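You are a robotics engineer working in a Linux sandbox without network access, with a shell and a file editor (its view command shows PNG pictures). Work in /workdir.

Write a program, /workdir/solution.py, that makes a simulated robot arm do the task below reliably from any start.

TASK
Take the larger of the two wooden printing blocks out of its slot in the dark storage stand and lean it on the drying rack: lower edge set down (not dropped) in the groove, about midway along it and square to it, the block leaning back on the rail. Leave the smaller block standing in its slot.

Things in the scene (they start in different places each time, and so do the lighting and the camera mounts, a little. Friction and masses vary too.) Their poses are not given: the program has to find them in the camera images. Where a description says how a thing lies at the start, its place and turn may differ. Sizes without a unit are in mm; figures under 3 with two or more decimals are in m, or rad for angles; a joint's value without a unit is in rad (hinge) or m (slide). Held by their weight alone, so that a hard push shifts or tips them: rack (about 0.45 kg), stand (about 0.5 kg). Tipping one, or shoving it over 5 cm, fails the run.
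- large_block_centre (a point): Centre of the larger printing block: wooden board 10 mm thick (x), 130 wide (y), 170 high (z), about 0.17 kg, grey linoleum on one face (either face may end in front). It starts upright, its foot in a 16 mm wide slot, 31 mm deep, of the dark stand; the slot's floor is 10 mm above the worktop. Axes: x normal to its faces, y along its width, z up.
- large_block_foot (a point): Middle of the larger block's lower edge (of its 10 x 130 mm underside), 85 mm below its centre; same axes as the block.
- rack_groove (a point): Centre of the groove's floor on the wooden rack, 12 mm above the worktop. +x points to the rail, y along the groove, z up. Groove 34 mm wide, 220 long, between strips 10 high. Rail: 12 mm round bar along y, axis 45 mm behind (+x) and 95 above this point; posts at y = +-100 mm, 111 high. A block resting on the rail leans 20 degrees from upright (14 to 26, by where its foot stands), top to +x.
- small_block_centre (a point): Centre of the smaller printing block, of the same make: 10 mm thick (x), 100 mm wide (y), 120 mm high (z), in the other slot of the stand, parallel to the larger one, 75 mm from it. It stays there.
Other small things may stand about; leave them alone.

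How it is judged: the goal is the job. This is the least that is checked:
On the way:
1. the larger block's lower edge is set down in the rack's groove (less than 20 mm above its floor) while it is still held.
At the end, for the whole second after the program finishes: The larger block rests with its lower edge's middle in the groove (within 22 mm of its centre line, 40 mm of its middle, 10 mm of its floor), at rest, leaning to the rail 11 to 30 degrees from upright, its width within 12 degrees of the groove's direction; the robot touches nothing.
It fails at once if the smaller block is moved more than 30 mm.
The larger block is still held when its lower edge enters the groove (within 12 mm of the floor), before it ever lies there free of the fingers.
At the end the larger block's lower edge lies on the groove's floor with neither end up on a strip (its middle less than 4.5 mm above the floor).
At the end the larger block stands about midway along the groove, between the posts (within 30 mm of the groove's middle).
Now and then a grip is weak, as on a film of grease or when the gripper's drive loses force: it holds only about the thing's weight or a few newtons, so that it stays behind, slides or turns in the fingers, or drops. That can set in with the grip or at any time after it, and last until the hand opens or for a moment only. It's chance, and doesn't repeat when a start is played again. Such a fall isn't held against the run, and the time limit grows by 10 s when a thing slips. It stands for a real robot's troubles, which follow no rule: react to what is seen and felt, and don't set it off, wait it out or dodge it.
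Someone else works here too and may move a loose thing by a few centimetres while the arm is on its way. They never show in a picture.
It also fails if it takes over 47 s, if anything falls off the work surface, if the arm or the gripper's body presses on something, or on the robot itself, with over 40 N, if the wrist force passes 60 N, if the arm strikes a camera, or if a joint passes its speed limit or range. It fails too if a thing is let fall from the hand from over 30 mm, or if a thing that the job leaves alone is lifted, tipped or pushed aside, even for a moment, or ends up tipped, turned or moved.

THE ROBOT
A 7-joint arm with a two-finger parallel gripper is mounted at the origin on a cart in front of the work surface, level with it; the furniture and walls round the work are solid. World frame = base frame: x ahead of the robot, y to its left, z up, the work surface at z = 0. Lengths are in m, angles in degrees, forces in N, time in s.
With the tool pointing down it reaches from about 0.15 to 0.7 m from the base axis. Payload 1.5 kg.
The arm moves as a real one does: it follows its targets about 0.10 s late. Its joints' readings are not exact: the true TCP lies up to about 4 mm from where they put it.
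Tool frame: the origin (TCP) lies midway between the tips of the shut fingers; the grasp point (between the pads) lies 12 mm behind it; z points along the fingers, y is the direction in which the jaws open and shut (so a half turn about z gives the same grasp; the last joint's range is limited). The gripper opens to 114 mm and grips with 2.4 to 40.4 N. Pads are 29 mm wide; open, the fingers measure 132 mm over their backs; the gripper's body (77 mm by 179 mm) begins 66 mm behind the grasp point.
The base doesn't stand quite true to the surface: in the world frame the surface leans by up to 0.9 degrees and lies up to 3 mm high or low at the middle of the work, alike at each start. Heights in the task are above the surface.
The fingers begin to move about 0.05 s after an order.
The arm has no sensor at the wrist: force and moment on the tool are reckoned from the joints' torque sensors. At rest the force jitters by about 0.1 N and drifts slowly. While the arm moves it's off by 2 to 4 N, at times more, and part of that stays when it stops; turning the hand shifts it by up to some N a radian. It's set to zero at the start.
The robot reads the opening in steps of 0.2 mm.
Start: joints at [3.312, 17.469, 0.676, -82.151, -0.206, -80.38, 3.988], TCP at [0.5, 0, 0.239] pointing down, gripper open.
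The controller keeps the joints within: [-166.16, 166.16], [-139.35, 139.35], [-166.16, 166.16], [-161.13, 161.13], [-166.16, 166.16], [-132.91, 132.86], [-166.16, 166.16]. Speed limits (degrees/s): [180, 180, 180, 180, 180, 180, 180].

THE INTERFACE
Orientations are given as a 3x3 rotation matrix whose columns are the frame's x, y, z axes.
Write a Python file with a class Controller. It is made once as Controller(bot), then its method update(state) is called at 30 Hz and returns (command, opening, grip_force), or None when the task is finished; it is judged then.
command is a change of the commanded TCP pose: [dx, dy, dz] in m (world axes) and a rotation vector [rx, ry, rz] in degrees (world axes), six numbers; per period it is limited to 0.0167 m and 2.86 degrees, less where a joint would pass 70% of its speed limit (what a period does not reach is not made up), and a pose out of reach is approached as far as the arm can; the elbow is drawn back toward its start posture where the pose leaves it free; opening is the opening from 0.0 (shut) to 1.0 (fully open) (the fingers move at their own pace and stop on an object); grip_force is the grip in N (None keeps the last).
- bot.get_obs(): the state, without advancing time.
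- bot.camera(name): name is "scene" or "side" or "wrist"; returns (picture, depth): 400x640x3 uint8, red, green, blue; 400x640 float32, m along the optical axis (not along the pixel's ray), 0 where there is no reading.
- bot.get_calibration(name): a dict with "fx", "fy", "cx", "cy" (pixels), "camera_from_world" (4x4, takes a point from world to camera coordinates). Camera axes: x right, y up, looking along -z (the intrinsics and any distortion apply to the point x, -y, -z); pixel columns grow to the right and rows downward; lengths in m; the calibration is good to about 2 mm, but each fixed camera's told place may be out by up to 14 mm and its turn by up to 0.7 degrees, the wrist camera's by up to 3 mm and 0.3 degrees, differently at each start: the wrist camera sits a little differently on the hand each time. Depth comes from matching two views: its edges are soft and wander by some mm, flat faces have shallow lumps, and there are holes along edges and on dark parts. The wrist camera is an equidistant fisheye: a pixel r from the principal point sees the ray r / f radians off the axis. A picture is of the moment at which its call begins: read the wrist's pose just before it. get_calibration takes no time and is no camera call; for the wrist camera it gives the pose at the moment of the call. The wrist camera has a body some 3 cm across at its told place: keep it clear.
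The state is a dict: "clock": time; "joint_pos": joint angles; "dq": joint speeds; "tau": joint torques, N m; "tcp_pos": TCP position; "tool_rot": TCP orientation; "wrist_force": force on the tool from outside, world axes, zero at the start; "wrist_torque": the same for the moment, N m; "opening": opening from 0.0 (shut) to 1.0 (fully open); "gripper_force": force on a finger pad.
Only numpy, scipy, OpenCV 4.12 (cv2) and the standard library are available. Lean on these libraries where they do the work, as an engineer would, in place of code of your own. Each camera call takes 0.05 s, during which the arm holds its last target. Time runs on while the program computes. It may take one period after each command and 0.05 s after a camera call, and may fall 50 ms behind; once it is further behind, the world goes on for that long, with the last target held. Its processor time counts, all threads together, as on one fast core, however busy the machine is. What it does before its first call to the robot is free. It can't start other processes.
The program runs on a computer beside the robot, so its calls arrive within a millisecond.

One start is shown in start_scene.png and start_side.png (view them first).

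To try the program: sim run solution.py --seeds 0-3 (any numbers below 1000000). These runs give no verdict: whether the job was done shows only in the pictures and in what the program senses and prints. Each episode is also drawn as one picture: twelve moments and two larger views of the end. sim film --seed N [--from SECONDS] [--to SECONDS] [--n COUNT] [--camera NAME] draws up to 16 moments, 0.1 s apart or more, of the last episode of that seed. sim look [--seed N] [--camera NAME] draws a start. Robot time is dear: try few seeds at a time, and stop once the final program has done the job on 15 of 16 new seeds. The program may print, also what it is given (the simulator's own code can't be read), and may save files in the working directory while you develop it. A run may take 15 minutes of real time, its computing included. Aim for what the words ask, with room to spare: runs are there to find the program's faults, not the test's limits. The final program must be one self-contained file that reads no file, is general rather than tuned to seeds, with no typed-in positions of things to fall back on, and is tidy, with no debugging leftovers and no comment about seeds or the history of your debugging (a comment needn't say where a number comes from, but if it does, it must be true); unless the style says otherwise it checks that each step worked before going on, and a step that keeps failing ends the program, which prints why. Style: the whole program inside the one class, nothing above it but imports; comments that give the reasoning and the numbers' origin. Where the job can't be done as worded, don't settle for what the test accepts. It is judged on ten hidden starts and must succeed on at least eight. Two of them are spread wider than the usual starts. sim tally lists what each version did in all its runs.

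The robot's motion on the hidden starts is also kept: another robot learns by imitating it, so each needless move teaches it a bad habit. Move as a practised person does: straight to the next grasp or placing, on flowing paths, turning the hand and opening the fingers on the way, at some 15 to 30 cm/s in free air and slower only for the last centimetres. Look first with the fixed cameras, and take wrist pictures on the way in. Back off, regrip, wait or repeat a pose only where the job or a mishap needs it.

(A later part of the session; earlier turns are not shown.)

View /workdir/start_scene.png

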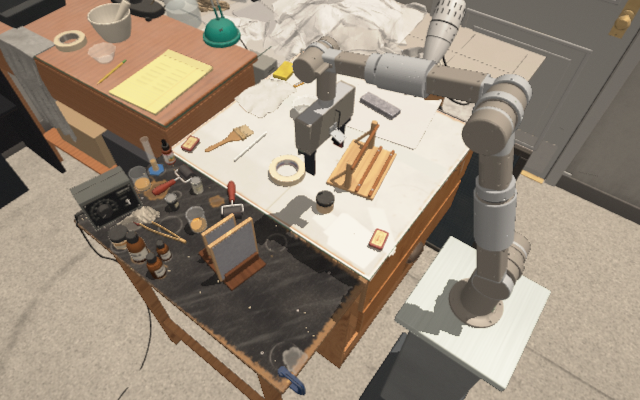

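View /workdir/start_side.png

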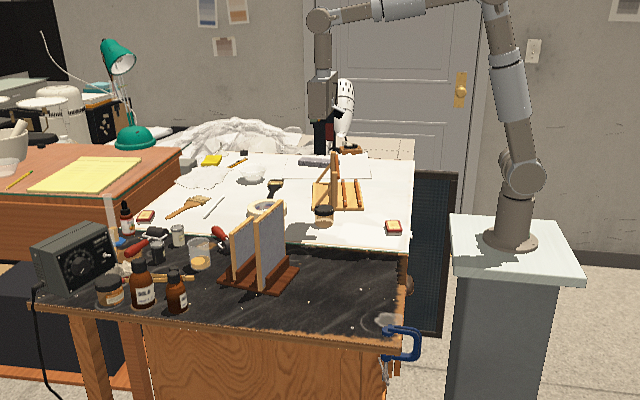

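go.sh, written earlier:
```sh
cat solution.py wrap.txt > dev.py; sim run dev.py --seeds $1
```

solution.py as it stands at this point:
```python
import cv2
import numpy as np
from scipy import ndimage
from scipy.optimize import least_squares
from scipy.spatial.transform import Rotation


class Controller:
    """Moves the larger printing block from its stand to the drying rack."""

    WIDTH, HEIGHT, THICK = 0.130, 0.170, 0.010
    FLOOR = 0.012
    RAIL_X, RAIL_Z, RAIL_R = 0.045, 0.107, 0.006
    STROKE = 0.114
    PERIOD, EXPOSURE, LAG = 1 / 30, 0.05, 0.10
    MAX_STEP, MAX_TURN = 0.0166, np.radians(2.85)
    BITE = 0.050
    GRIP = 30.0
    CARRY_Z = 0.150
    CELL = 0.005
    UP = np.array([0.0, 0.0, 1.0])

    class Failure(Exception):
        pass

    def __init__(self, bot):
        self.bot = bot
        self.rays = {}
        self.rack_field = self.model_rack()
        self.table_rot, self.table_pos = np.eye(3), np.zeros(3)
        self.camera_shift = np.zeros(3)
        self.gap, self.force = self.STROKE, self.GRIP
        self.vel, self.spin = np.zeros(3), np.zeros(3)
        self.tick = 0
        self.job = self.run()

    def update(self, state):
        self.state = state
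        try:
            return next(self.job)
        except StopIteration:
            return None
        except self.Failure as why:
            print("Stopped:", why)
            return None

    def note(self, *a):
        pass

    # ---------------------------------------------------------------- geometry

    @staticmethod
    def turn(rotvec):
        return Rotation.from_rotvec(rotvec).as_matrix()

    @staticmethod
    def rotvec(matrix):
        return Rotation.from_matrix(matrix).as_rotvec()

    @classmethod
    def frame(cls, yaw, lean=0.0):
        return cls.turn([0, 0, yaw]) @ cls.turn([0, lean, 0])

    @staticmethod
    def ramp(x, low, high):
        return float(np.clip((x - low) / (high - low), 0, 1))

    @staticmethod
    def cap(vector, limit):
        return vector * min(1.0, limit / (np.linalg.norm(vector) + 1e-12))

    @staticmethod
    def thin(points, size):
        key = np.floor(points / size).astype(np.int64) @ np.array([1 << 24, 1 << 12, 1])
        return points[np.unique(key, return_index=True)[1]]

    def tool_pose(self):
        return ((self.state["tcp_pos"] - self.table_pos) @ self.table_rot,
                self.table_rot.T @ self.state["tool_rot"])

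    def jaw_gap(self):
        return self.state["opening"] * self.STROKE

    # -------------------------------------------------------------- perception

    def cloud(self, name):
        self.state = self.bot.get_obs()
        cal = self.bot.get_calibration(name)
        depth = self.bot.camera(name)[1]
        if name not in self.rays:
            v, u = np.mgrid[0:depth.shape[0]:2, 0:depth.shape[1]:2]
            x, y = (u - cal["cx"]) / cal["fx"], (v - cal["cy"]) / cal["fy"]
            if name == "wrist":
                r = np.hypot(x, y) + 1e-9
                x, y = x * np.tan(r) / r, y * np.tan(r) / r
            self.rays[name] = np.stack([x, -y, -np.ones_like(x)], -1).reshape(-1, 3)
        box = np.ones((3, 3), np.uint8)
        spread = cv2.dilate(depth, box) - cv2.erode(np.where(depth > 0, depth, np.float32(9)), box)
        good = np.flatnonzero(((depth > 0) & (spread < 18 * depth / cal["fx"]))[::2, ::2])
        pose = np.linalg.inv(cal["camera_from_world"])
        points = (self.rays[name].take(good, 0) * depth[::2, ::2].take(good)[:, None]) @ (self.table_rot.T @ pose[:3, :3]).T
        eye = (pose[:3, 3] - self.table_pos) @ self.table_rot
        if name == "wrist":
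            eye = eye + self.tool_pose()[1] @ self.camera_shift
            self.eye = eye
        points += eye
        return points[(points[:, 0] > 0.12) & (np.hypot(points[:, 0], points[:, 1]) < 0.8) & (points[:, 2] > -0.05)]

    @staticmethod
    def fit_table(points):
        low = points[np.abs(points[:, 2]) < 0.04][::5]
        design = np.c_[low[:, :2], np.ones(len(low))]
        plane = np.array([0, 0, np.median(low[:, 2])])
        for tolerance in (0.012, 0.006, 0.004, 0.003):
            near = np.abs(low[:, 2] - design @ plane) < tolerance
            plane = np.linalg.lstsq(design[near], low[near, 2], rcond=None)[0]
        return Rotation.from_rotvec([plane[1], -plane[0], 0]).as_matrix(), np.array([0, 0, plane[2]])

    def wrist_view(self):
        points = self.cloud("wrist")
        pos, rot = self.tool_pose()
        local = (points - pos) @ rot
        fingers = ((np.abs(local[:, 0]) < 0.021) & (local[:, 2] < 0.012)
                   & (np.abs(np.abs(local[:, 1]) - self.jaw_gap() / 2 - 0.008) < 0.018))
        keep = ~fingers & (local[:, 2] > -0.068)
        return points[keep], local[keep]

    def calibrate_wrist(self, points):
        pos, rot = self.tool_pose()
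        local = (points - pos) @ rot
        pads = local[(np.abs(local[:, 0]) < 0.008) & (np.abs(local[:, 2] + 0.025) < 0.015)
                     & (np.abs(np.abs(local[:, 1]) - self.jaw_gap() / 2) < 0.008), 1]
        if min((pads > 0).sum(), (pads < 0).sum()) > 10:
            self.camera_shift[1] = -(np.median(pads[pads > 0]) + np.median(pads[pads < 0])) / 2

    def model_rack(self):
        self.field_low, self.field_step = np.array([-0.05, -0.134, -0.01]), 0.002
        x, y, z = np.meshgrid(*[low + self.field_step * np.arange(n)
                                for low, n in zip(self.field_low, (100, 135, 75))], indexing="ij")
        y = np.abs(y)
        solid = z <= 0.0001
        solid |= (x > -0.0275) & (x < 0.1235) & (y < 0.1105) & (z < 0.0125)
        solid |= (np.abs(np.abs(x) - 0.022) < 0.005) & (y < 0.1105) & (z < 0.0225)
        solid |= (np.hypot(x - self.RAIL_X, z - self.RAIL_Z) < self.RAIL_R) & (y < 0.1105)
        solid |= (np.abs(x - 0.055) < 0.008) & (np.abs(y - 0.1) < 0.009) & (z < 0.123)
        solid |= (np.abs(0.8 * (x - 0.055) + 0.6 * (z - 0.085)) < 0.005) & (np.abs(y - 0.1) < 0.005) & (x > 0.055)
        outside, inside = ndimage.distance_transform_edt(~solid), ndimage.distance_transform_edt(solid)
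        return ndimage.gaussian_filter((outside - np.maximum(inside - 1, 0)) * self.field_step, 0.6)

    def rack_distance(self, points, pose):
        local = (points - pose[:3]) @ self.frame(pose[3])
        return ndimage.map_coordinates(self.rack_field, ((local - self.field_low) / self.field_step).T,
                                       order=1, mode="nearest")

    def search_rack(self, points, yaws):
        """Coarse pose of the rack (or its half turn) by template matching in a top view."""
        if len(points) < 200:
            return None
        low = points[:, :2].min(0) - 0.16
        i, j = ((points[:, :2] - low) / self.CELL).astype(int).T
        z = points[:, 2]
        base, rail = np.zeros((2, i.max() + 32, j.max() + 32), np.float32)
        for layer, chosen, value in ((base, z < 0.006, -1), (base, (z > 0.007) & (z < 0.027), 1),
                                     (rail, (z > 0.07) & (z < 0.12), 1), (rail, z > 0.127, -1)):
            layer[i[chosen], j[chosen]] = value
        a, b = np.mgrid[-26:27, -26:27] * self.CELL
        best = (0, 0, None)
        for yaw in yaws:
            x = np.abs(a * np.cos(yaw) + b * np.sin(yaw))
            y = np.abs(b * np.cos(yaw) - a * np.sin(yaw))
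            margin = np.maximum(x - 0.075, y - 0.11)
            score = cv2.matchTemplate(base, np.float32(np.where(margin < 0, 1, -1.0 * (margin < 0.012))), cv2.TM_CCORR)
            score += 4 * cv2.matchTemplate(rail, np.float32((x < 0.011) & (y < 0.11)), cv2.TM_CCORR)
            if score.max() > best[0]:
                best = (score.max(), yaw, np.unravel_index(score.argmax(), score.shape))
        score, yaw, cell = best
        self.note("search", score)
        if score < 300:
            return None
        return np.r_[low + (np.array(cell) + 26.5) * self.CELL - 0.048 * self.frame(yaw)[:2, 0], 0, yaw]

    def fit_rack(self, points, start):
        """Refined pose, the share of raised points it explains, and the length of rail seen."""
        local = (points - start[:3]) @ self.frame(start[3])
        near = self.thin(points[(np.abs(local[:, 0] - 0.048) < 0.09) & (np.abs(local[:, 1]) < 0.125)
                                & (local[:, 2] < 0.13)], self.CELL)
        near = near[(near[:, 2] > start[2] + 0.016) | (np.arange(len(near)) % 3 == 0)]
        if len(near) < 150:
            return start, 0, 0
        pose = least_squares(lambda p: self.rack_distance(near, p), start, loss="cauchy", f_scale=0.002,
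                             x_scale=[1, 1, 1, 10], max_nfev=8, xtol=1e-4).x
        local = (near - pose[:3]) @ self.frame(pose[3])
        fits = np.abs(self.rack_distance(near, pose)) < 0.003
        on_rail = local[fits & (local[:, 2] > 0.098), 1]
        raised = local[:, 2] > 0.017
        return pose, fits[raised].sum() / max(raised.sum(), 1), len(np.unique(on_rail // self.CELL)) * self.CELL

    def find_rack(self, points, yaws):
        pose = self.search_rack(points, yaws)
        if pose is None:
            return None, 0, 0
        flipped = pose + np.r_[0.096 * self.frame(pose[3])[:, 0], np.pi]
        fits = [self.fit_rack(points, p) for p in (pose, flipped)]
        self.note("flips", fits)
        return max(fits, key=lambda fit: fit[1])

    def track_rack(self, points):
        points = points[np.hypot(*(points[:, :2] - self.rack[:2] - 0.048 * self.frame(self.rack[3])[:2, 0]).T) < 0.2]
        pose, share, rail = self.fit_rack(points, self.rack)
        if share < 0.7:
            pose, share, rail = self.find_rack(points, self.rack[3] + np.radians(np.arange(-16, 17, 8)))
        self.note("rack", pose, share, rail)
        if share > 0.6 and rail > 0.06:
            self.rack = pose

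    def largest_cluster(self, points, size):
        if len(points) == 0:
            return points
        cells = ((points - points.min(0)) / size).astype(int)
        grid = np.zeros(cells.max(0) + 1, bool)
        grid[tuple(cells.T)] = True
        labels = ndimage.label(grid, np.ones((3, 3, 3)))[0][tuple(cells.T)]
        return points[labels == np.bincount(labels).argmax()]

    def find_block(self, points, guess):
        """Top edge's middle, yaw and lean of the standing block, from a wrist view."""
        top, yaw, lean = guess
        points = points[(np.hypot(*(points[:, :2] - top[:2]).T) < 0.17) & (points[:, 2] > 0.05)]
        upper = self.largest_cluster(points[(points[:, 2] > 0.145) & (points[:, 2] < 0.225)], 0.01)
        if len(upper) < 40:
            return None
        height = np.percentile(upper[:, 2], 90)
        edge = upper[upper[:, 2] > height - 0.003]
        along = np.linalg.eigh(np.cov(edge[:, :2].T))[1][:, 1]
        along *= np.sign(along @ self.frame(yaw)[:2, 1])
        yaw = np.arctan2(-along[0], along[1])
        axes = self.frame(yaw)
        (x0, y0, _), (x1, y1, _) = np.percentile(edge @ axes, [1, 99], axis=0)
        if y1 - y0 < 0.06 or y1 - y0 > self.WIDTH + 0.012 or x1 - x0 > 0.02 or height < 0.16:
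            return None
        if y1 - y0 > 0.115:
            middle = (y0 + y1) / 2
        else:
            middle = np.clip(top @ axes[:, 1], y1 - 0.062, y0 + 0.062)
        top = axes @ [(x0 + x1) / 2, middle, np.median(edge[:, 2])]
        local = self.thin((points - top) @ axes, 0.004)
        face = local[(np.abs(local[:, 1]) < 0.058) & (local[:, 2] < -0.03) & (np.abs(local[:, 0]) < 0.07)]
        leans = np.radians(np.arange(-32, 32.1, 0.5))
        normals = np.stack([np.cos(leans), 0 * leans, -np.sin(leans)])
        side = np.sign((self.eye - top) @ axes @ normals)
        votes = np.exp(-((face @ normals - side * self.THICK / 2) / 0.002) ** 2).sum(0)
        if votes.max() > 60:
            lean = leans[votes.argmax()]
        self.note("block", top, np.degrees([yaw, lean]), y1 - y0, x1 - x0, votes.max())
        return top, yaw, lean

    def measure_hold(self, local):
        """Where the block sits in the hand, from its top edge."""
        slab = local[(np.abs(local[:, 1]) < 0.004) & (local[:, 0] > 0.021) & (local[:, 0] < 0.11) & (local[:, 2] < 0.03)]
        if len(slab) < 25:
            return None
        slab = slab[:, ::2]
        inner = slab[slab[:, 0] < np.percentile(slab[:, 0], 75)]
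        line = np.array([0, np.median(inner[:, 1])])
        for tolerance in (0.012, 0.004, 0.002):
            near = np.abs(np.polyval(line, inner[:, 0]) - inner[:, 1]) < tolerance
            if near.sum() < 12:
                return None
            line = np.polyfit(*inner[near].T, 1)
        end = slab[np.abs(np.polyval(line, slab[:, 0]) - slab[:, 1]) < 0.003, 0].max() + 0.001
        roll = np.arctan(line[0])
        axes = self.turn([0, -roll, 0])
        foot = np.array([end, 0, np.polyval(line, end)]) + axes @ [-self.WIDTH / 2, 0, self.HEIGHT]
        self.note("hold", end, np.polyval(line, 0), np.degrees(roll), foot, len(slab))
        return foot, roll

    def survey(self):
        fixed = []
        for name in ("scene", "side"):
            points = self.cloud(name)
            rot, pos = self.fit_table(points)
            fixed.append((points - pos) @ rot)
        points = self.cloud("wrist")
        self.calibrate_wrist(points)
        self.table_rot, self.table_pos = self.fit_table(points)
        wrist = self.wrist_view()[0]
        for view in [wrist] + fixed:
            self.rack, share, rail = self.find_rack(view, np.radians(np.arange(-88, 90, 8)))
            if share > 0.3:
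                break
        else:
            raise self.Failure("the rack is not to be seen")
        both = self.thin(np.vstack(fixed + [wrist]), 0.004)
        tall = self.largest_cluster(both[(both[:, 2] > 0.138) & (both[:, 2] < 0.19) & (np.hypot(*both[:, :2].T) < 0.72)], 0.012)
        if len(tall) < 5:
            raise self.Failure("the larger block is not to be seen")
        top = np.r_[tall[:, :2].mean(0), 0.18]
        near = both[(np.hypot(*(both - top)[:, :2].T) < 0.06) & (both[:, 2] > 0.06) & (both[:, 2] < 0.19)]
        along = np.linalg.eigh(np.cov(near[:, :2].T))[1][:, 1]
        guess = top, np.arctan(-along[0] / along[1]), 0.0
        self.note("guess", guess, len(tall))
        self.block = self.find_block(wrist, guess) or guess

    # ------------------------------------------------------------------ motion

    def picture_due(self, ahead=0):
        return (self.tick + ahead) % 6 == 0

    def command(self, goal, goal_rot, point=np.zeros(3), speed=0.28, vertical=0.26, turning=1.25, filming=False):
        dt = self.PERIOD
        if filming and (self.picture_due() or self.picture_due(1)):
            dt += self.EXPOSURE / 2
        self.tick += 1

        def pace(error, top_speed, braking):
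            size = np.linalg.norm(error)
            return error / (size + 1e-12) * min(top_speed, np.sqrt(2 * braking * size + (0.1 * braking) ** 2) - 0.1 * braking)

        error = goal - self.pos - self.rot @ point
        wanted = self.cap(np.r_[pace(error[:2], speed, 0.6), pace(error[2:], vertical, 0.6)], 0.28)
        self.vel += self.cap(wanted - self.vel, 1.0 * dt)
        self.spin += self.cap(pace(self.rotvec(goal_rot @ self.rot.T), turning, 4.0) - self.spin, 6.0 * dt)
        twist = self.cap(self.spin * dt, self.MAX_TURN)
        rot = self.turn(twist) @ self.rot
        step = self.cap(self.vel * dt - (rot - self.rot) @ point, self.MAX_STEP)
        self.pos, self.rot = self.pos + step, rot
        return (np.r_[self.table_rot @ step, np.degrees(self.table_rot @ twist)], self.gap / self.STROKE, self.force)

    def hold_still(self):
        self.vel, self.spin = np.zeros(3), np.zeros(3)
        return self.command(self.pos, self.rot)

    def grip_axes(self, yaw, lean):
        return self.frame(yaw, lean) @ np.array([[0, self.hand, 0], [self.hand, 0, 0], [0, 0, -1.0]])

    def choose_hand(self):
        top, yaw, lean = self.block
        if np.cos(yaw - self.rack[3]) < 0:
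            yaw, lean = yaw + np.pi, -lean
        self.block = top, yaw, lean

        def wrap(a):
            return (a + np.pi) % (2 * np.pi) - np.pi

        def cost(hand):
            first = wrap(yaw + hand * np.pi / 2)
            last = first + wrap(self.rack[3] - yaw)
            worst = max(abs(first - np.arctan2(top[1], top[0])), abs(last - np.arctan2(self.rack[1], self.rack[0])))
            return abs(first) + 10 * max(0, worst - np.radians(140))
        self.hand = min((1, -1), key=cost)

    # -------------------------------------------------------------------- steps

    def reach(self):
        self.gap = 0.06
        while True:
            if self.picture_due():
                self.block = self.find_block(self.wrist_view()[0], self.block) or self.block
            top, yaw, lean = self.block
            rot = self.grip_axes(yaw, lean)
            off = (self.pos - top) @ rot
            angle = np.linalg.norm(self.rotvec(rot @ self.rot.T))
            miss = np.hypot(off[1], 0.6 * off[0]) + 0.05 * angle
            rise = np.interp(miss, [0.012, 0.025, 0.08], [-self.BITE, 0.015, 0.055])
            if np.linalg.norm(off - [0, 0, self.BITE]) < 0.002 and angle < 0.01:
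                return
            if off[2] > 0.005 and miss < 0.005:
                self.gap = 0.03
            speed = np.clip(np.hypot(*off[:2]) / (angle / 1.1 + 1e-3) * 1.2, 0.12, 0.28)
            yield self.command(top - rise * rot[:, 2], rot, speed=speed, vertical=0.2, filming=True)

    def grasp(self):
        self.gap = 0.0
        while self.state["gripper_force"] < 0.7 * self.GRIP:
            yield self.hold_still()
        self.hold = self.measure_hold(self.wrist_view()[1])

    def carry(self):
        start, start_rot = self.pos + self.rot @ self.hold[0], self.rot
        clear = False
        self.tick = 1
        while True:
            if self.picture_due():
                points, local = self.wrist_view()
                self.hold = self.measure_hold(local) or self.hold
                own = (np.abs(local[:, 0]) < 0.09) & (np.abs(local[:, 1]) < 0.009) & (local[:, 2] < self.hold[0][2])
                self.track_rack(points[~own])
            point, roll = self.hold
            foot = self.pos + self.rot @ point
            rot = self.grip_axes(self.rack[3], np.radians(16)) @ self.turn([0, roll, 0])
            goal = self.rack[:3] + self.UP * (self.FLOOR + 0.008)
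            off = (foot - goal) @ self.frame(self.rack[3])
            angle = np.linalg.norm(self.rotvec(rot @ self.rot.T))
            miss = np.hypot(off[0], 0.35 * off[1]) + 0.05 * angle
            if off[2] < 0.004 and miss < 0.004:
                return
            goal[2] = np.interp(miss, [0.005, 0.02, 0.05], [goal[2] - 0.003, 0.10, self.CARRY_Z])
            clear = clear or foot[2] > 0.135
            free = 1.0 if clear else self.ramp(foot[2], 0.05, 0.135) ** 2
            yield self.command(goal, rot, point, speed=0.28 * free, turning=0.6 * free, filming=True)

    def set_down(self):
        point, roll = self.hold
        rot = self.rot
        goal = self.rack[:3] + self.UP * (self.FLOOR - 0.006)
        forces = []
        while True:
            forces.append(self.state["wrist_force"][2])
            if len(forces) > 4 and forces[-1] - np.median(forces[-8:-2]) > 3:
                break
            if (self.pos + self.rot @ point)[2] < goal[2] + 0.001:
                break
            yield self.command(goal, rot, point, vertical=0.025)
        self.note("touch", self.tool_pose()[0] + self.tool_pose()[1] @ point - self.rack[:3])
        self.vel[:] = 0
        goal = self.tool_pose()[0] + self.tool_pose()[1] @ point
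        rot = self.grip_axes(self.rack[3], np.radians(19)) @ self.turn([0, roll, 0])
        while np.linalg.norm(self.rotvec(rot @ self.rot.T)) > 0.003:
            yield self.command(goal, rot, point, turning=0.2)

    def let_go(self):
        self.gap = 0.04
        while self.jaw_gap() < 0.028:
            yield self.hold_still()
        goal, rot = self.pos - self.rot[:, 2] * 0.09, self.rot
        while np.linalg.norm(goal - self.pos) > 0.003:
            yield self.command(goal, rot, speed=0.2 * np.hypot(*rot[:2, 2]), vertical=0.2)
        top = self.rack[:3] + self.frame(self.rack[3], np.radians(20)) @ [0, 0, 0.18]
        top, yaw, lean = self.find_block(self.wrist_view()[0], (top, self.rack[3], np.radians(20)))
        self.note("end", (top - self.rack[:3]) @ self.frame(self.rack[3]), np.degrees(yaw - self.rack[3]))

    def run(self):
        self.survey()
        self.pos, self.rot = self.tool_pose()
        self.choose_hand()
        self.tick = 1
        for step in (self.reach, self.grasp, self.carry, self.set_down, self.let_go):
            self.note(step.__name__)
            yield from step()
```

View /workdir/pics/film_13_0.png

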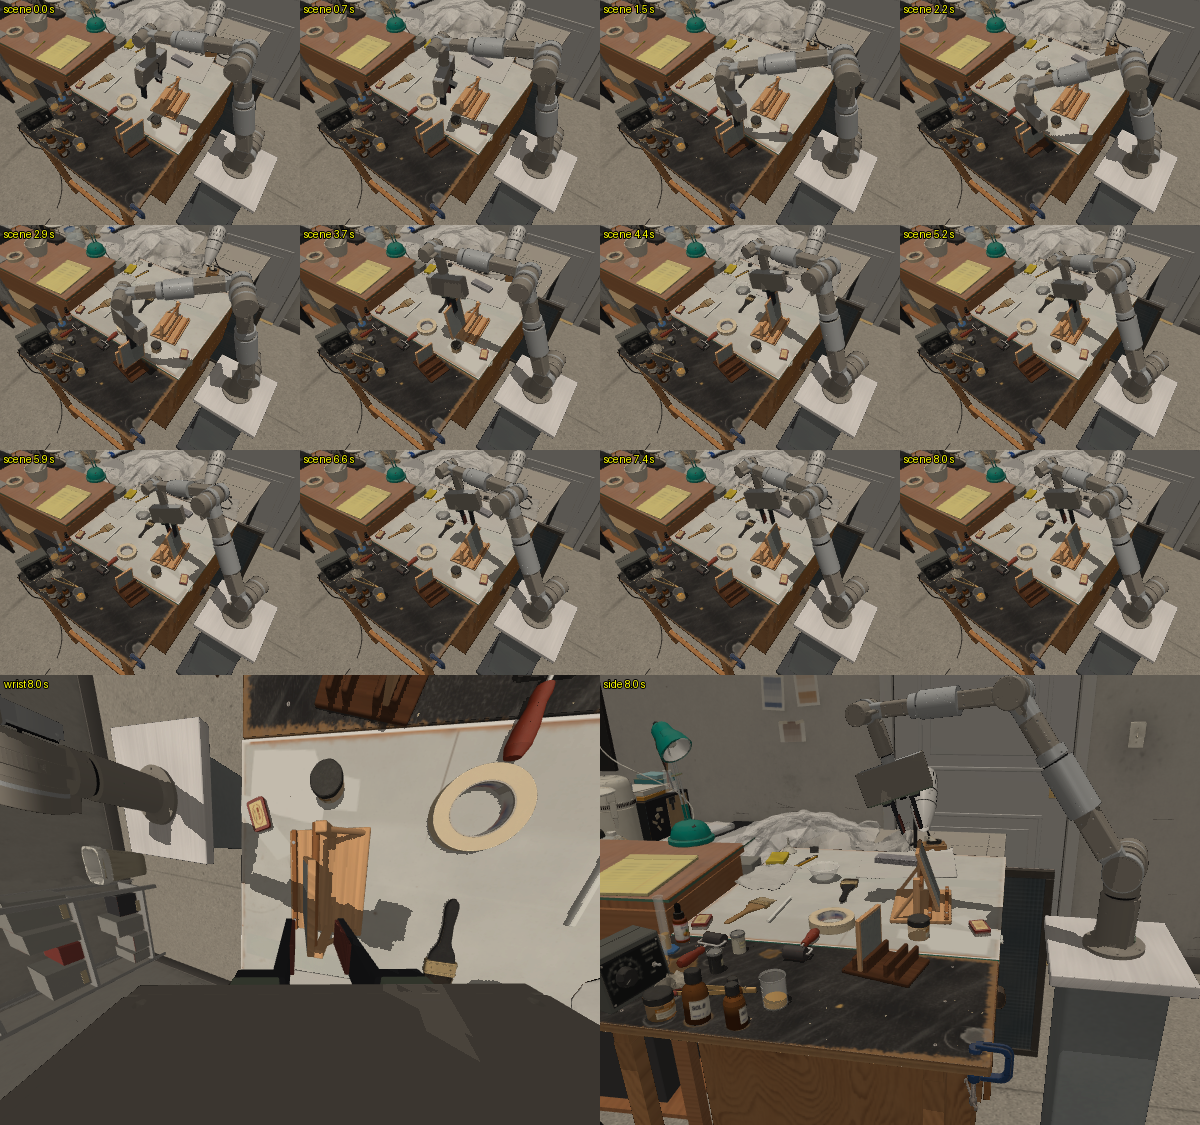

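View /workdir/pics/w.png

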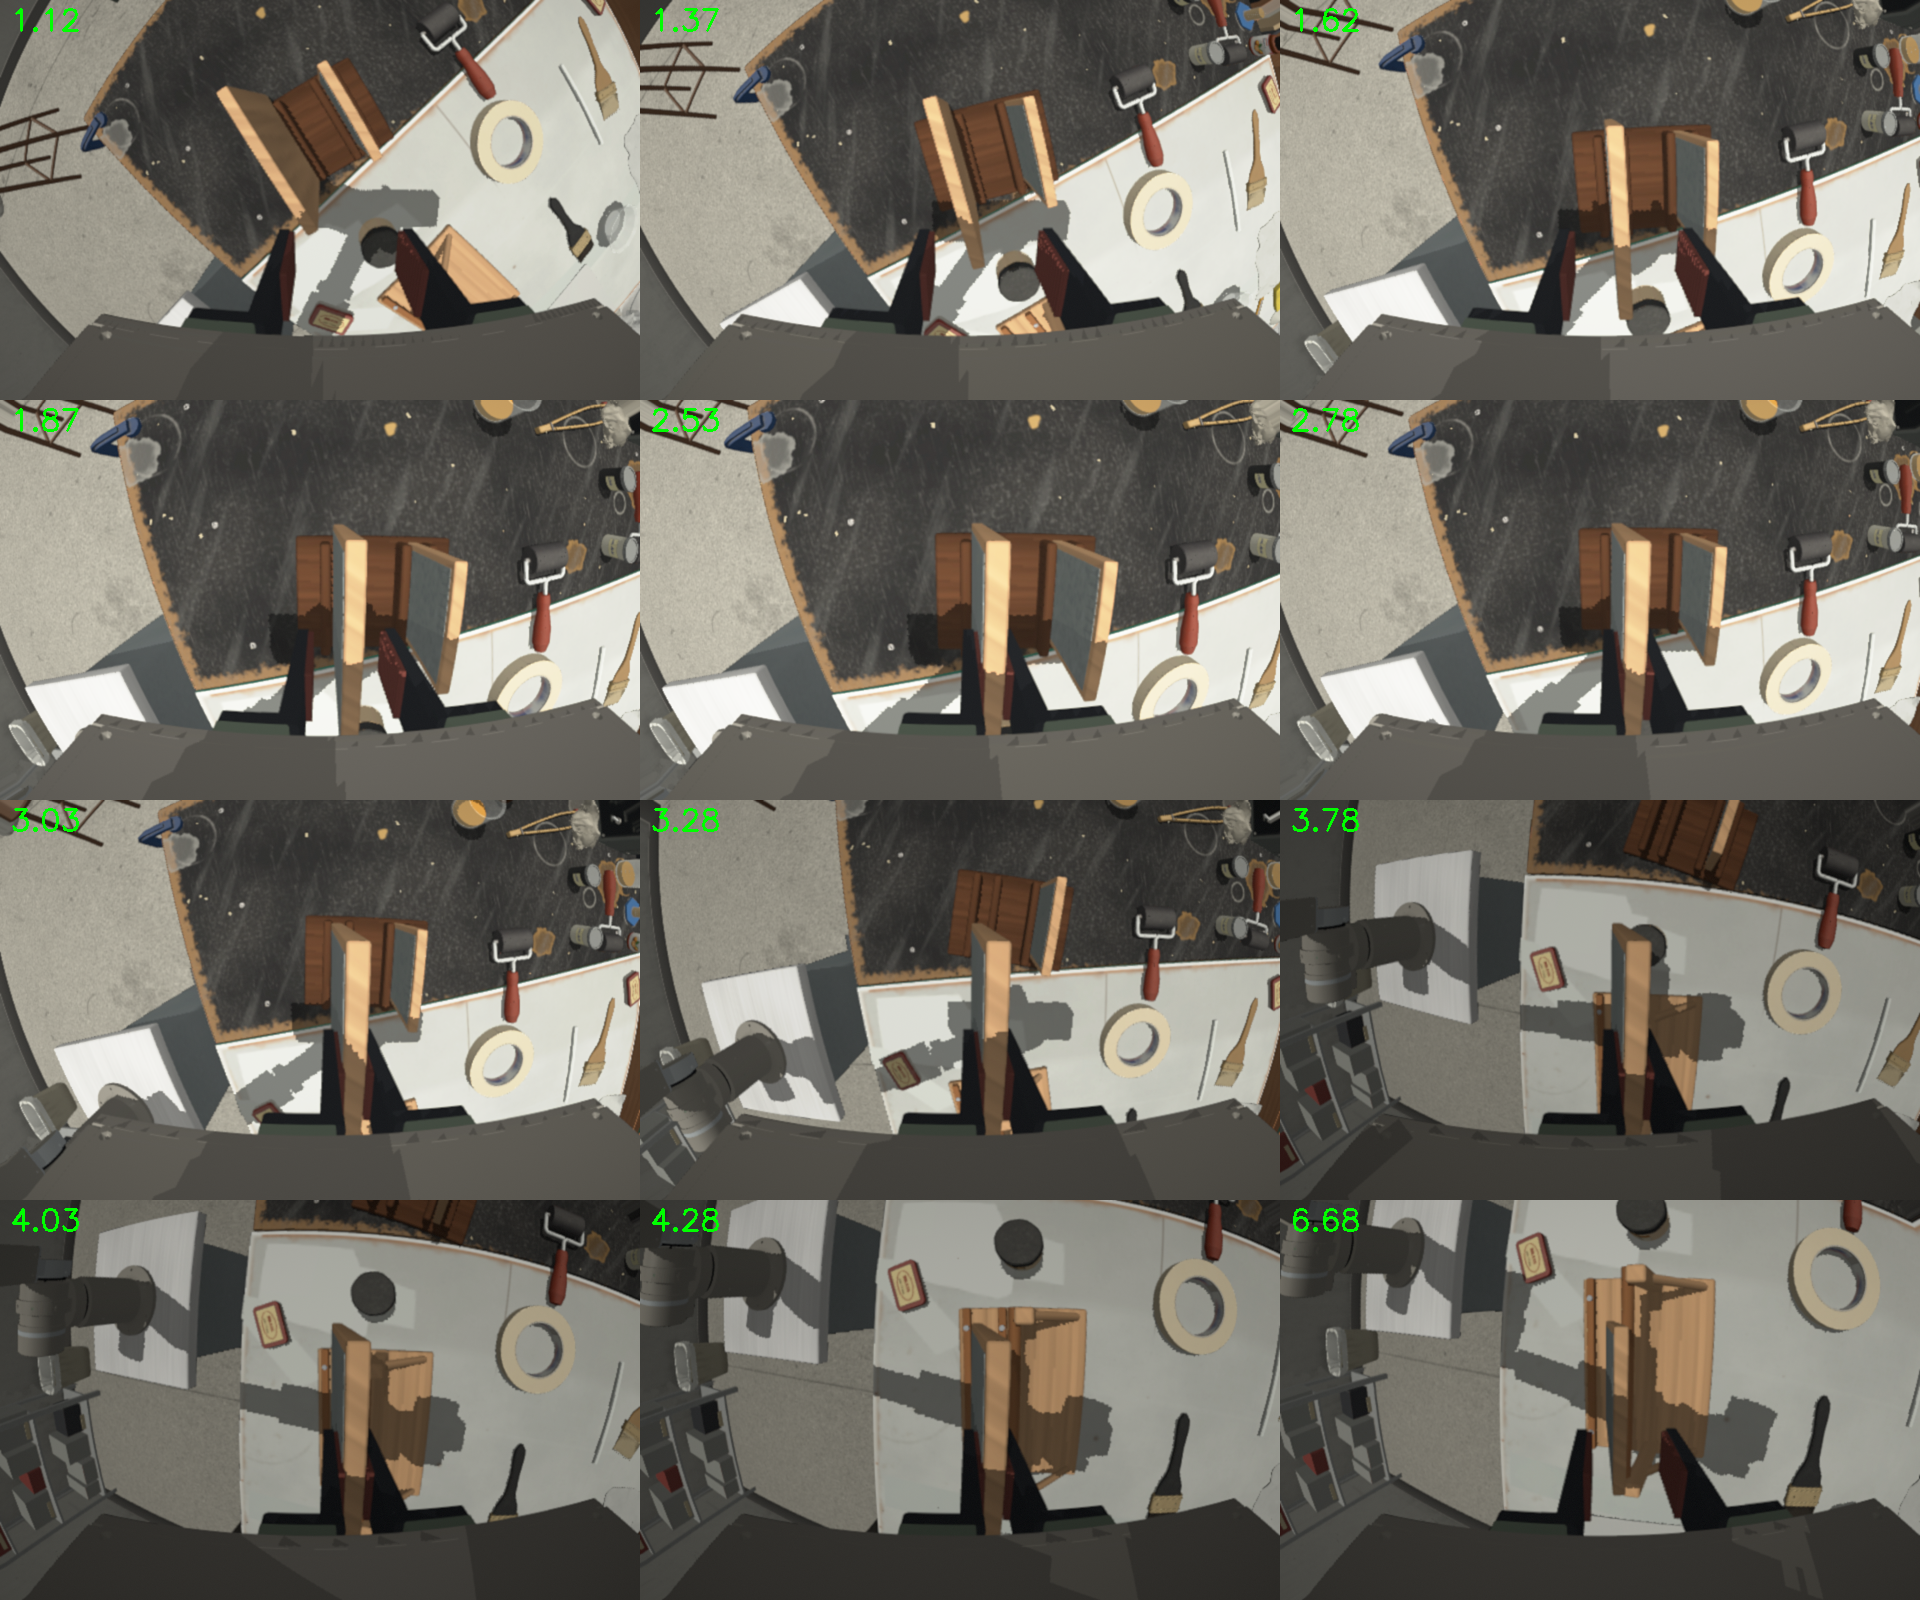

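```bash
cd /workdir; python3 - <<'E'
s=open('solution.py').read()
s=s.replace('''        error = goal - self.pos - self.rot @ point
''','''        self.correct_drift()
        error = goal - self.pos - self.rot @ point
''')
s=s.replace('''        self.pos, self.rot = self.pos + step, rot
''','''        self.pos, self.rot = self.pos + step, rot
        self.sent.append((self.state["clock"], np.r_[step, twist]))
''')
s=s.replace('''    def hold_still(self):''','''    def correct_drift(self):
        now = self.state["clock"]
        self.sent = [(t, move) for t, move in self.sent if now - t < 2 * self.LAG]
        if self.touching:
            return
        pending = sum((move * (1 - (now - t) / (2 * self.LAG)) for t, move in self.sent), np.zeros(6))
        pos, rot = self.tool_pose()
        self.note("drift", (pos + pending[:3] - self.pos) * 1000, np.degrees(self.rotvec(self.turn(pending[3:]) @ rot @ self.rot.T)))
        self.pos = self.pos + 0.08 * (pos + pending[:3] - self.pos)
        self.rot = self.turn(0.08 * self.rotvec(self.turn(pending[3:]) @ rot @ self.rot.T)) @ self.rot

    def hold_still(self):''')
s=s.replace("        self.tick = 0\n","        self.tick = 0\n        self.sent, self.touching = [], False\n")
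s=s.replace("        forces = []\n","        forces = []\n        self.touching = True\n")
s=s.replace("len(np.unique(on_rail // self.CELL)) * self.CELL","fits[raised].sum()").replace("rail > 0.06","rail > 80")
s=s.replace('''            point, roll = self.hold
            foot =''','''            if self.jaw_gap() < 0.004:
                for _ in range(25):
                    yield self.hold_still()
                for n in ("wrist", "scene", "side"):
                    self.cloud(n)
                raise self.Failure("lost")
            point, roll = self.hold
            foot =''')
open('solution.py','w').write(s)
s=open('wrap.txt').read()
s=s.replace("'guess')","'guess','drift')")
s=s.replace("            for t,a in s.log['notes']:","""            H=np.array([np.r_[a[1:4]] for t,a in s.log['notes'] if a[0]=='hold']+[[np.nan]*3])[:-1]
            if len(H): print('hold first',H[0],'range',np.ptp(H,axis=0))
            B=np.array([a[1] for t,a in s.log['notes'] if a[0]=='block'][:-1]+[[np.nan]*3])[:-1]
            if len(B): print('block',B[0],B[-1])
            K=np.array([a[1] for t,a in s.log['notes'] if a[0]=='rack' and a[2]>.6 and a[3]>80])
            F=[max(a[1],key=lambda f:f[1])[0] for t,a in s.log['notes'] if a[0]=='flips']
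            if len(K): print('rack',F[0],K[-1],len(K))
            q=np.array([x[0]['joint_pos'] for x in s.log['steps']]); print('q',q.min(0).round(),q.max(0).round())
            print(' | '.join('%.2f '%t+' '.join(map(str,a)) for t,a in s.log['notes'] if a[0] not in ('block','rack','hold','search','flips','guess','drift')))
            for t,a in []:""")
open('wrap.txt','w').write(s)
E
sh go.sh 1-8
```

```text
seed 1: ran (8.33 s)
  peaks (forces smoothed over 0.04 s; joint_speed as a share of its limit): {'wrist_N': 9.24, 'joint_speed': 0.44}
  printed:
    log 3
    hold first [ 0.0629 -0.0524 -0.554 ] range [0.0005 0.0005 0.7206]
    block [ 0.5321 -0.2428  0.1781] [ 0.533  -0.249   0.1791]
    rack [ 0.4465  0.2247  0.0001 -0.0327] [ 0.4496  0.2279 -0.0009 -0.0358] 6
    q [ -19.   17.  -10.  -82.    0. -105.    4.] [ 23.  39.   8. -55.   7. -72. 118.]
    0.15 reach | 1.95 grasp | 2.25 carry | 5.18 set_down | 5.62 touch [-0.002   0.0043  0.0125] | 5.98 let_go | 6.98 end [0.0576 0.0021 0.1705] 0.005629417775353315
seed 2: ran (8.33 s)
  peaks (forces smoothed over 0.04 s; joint_speed as a share of its limit): {'wrist_N': 5.58, 'joint_speed': 0.41}; upsets: ['rack was moved 19 mm at 4.3 s']
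  printed:
    log 4
    hold first [ 0.0637 -0.0521 -0.2579] range [0.0015 0.0136 0.4528]
    block [0.5478 0.1369 0.1793] [0.5491 0.1402 0.1794]
    rack [ 0.5058 -0.1875 -0.0001 -0.2188] [ 0.5245 -0.2001 -0.0012 -0.2184] 7
    q [ -21.   17.    1.  -83.  -11. -120.  -92.] [  9.  55.  14. -24.   0. -70.   4.]
    0.15 reach | 1.95 grasp | 2.25 carry | 5.12 set_down | 5.62 touch [-0.0001 -0.0017  0.0127] | 5.98 let_go | 6.98 end [ 0.0554 -0.0015  0.1734] 0.3923681910744933
seed 3: ran (7.83 s)
  peaks (forces smoothed over 0.04 s; joint_speed as a share of its limit): {'wrist_N': 9.49, 'joint_speed': 0.44}; upsets: ['rack was moved 25 mm at 0.5 s']
  printed:
    log 1
    hold first [ 0.0622 -0.0523 -0.0678] range [0.0006 0.0003 0.459 ]
    block [ 0.4936 -0.2285  0.1801] [ 0.4942 -0.233   0.1823]
    rack [ 0.4963  0.1022  0.0005 -0.1635] [ 0.487   0.1233 -0.     -0.1652] 6
    q [ -17.   17.  -13.  -82.    0. -105.    4.] [ 12.  40.   6. -54.   7. -69. 113.]
    0.15 reach | 2.02 grasp | 2.32 carry | 4.75 set_down | 5.12 touch [-0.0005  0.0042  0.0141] | 5.48 let_go | 6.48 end [0.0546 0.0048 0.174 ] 0.27126867639331675
seed 4: ran (7.65 s)
  peaks (forces smoothed over 0.04 s; joint_speed as a share of its limit): {'wrist_N': 6.71, 'joint_speed': 0.39}
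  printed:
    log 2
    hold first [ 0.0625 -0.0515 -0.1593] range [0.0006 0.0004 0.6505]
    block [0.5629 0.1572 0.1798] [0.5649 0.1622 0.1794]
    rack [ 0.4328 -0.1401  0.     -0.1565] [ 0.4308 -0.1412  0.0001 -0.1502] 5
    q [ -17.   17.    1.  -83.   -6. -104.  -92.] [ 11.  34.  14. -62.   0. -71.   4.]
    0.15 reach | 1.80 grasp | 2.10 carry | 4.47 set_down | 4.93 touch [-0.0016 -0.0011  0.0129] | 5.30 let_go | 6.30 end [ 0.0566 -0.0025  0.1715] -0.28536821792890305
seed 5: ran (8.58 s)
  peaks (forces smoothed over 0.04 s; joint_speed as a share of its limit): {'wrist_N': 7.29, 'joint_speed': 0.46}
  printed:
    log 5
    hold first [ 0.0611 -0.0516 -0.0417] range [0.0003 0.0004 0.5746]
    block [ 0.3497 -0.2452  0.1803] [ 0.3485 -0.2499  0.1829]
    rack [ 0.4821  0.2301  0.0006 -0.222 ] [ 0.4806  0.2287  0.0008 -0.2228] 6
    q [ -20.   12.  -19. -102.    0. -103.    4.] [ 18.  42.  11. -51.   6. -62. 126.]
    0.15 reach | 2.30 grasp | 2.60 carry | 5.50 set_down | 5.87 touch [0.0006 0.0041 0.0147] | 6.23 let_go | 7.23 end [0.0595 0.0055 0.1675] -0.052674291418169344
seed 6: ran (8.4 s)
  peaks (forces smoothed over 0.04 s; joint_speed as a share of its limit): {'wrist_N': 7.38, 'joint_speed': 0.3}
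  printed:
    log 6
    hold first [ 0.0629 -0.0519 -0.1935] range [0.0005 0.0003 0.2512]
    block [0.609  0.2792 0.1791] [0.6106 0.2863 0.1784]
    rack [ 0.435  -0.1222 -0.0002 -0.0798] [ 0.435  -0.1229 -0.0003 -0.0799] 6
    q [ -15.   17.    1.  -83.  -12. -113.  -94.] [ 21.  43.  19. -39.   0. -80.   4.]
    0.15 reach | 2.08 grasp | 2.38 carry | 5.18 set_down | 5.68 touch [-0.0031 -0.0038  0.0125] | 6.05 let_go | 7.05 end [ 0.0578 -0.0049  0.1705] 0.41950058104442095
seed 7: ran (7.73 s)
  peaks (forces smoothed over 0.04 s; joint_speed as a share of its limit): {'wrist_N': 7.32, 'joint_speed': 0.54}
  printed:
    log 7
    hold first [ 0.0658 -0.0524 -0.0474] range [0.0005 0.0005 0.605 ]
    block [ 0.4742 -0.1113  0.1798] [ 0.4693 -0.1124  0.1799]
    rack [0.4675 0.2159 0.0005 0.1712] [0.4706 0.2156 0.0002 0.1712] 6
    q [ -15.   17.    1.  -95.   -5. -107.  -80.] [ 18.  43.  18. -48.   1. -67.   4.]
    0.15 reach | 1.87 grasp | 2.22 carry | 4.55 set_down | 5.02 touch [0.0009 0.0017 0.0129] | 5.38 let_go | 6.38 end [0.0568 0.0032 0.1709] 0.2375633540781066
seed 8: ran (7.8 s)
  peaks (forces smoothed over 0.04 s; joint_speed as a share of its limit): {'wrist_N': 6.3, 'joint_speed': 0.34}; upsets: ['rack was moved 16 mm at 4.2 s']
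  printed:
    log 8
    hold first [ 0.063  -0.0521  0.0956] range [0.0007 0.0004 0.6125]
    block [0.5542 0.1321 0.1791] [0.5545 0.1367 0.179 ]
    rack [ 0.485  -0.1411 -0.0001 -0.0652] [ 0.4955 -0.1309 -0.0011 -0.0546] 5
    q [ -15.   17.    1.  -82.   -7. -108.  -95.] [  9.  43.  15. -50.   0. -70.   4.]
    0.15 reach | 2.02 grasp | 2.32 carry | 4.53 set_down | 5.08 touch [-0.0012 -0.0005  0.0124] | 5.45 let_go | 6.45 end [ 0.056  -0.0006  0.1725] -0.14642548292099963
seed 1 drawn, picture: /workdir/pics/film_21_1.png
seed 2 drawn, picture: /workdir/pics/film_21_2.png
seed 3 drawn, picture: /workdir/pics/film_21_3.png
seed 4 drawn, picture: /workdir/pics/film_21_4.png
seed 5 drawn, picture: /workdir/pics/film_21_5.png
seed 6 drawn, picture: /workdir/pics/film_21_6.png
seed 7 drawn, picture: /workdir/pics/film_21_7.png
seed 8 drawn, picture: /workdir/pics/film_21_8.png
8 run
```

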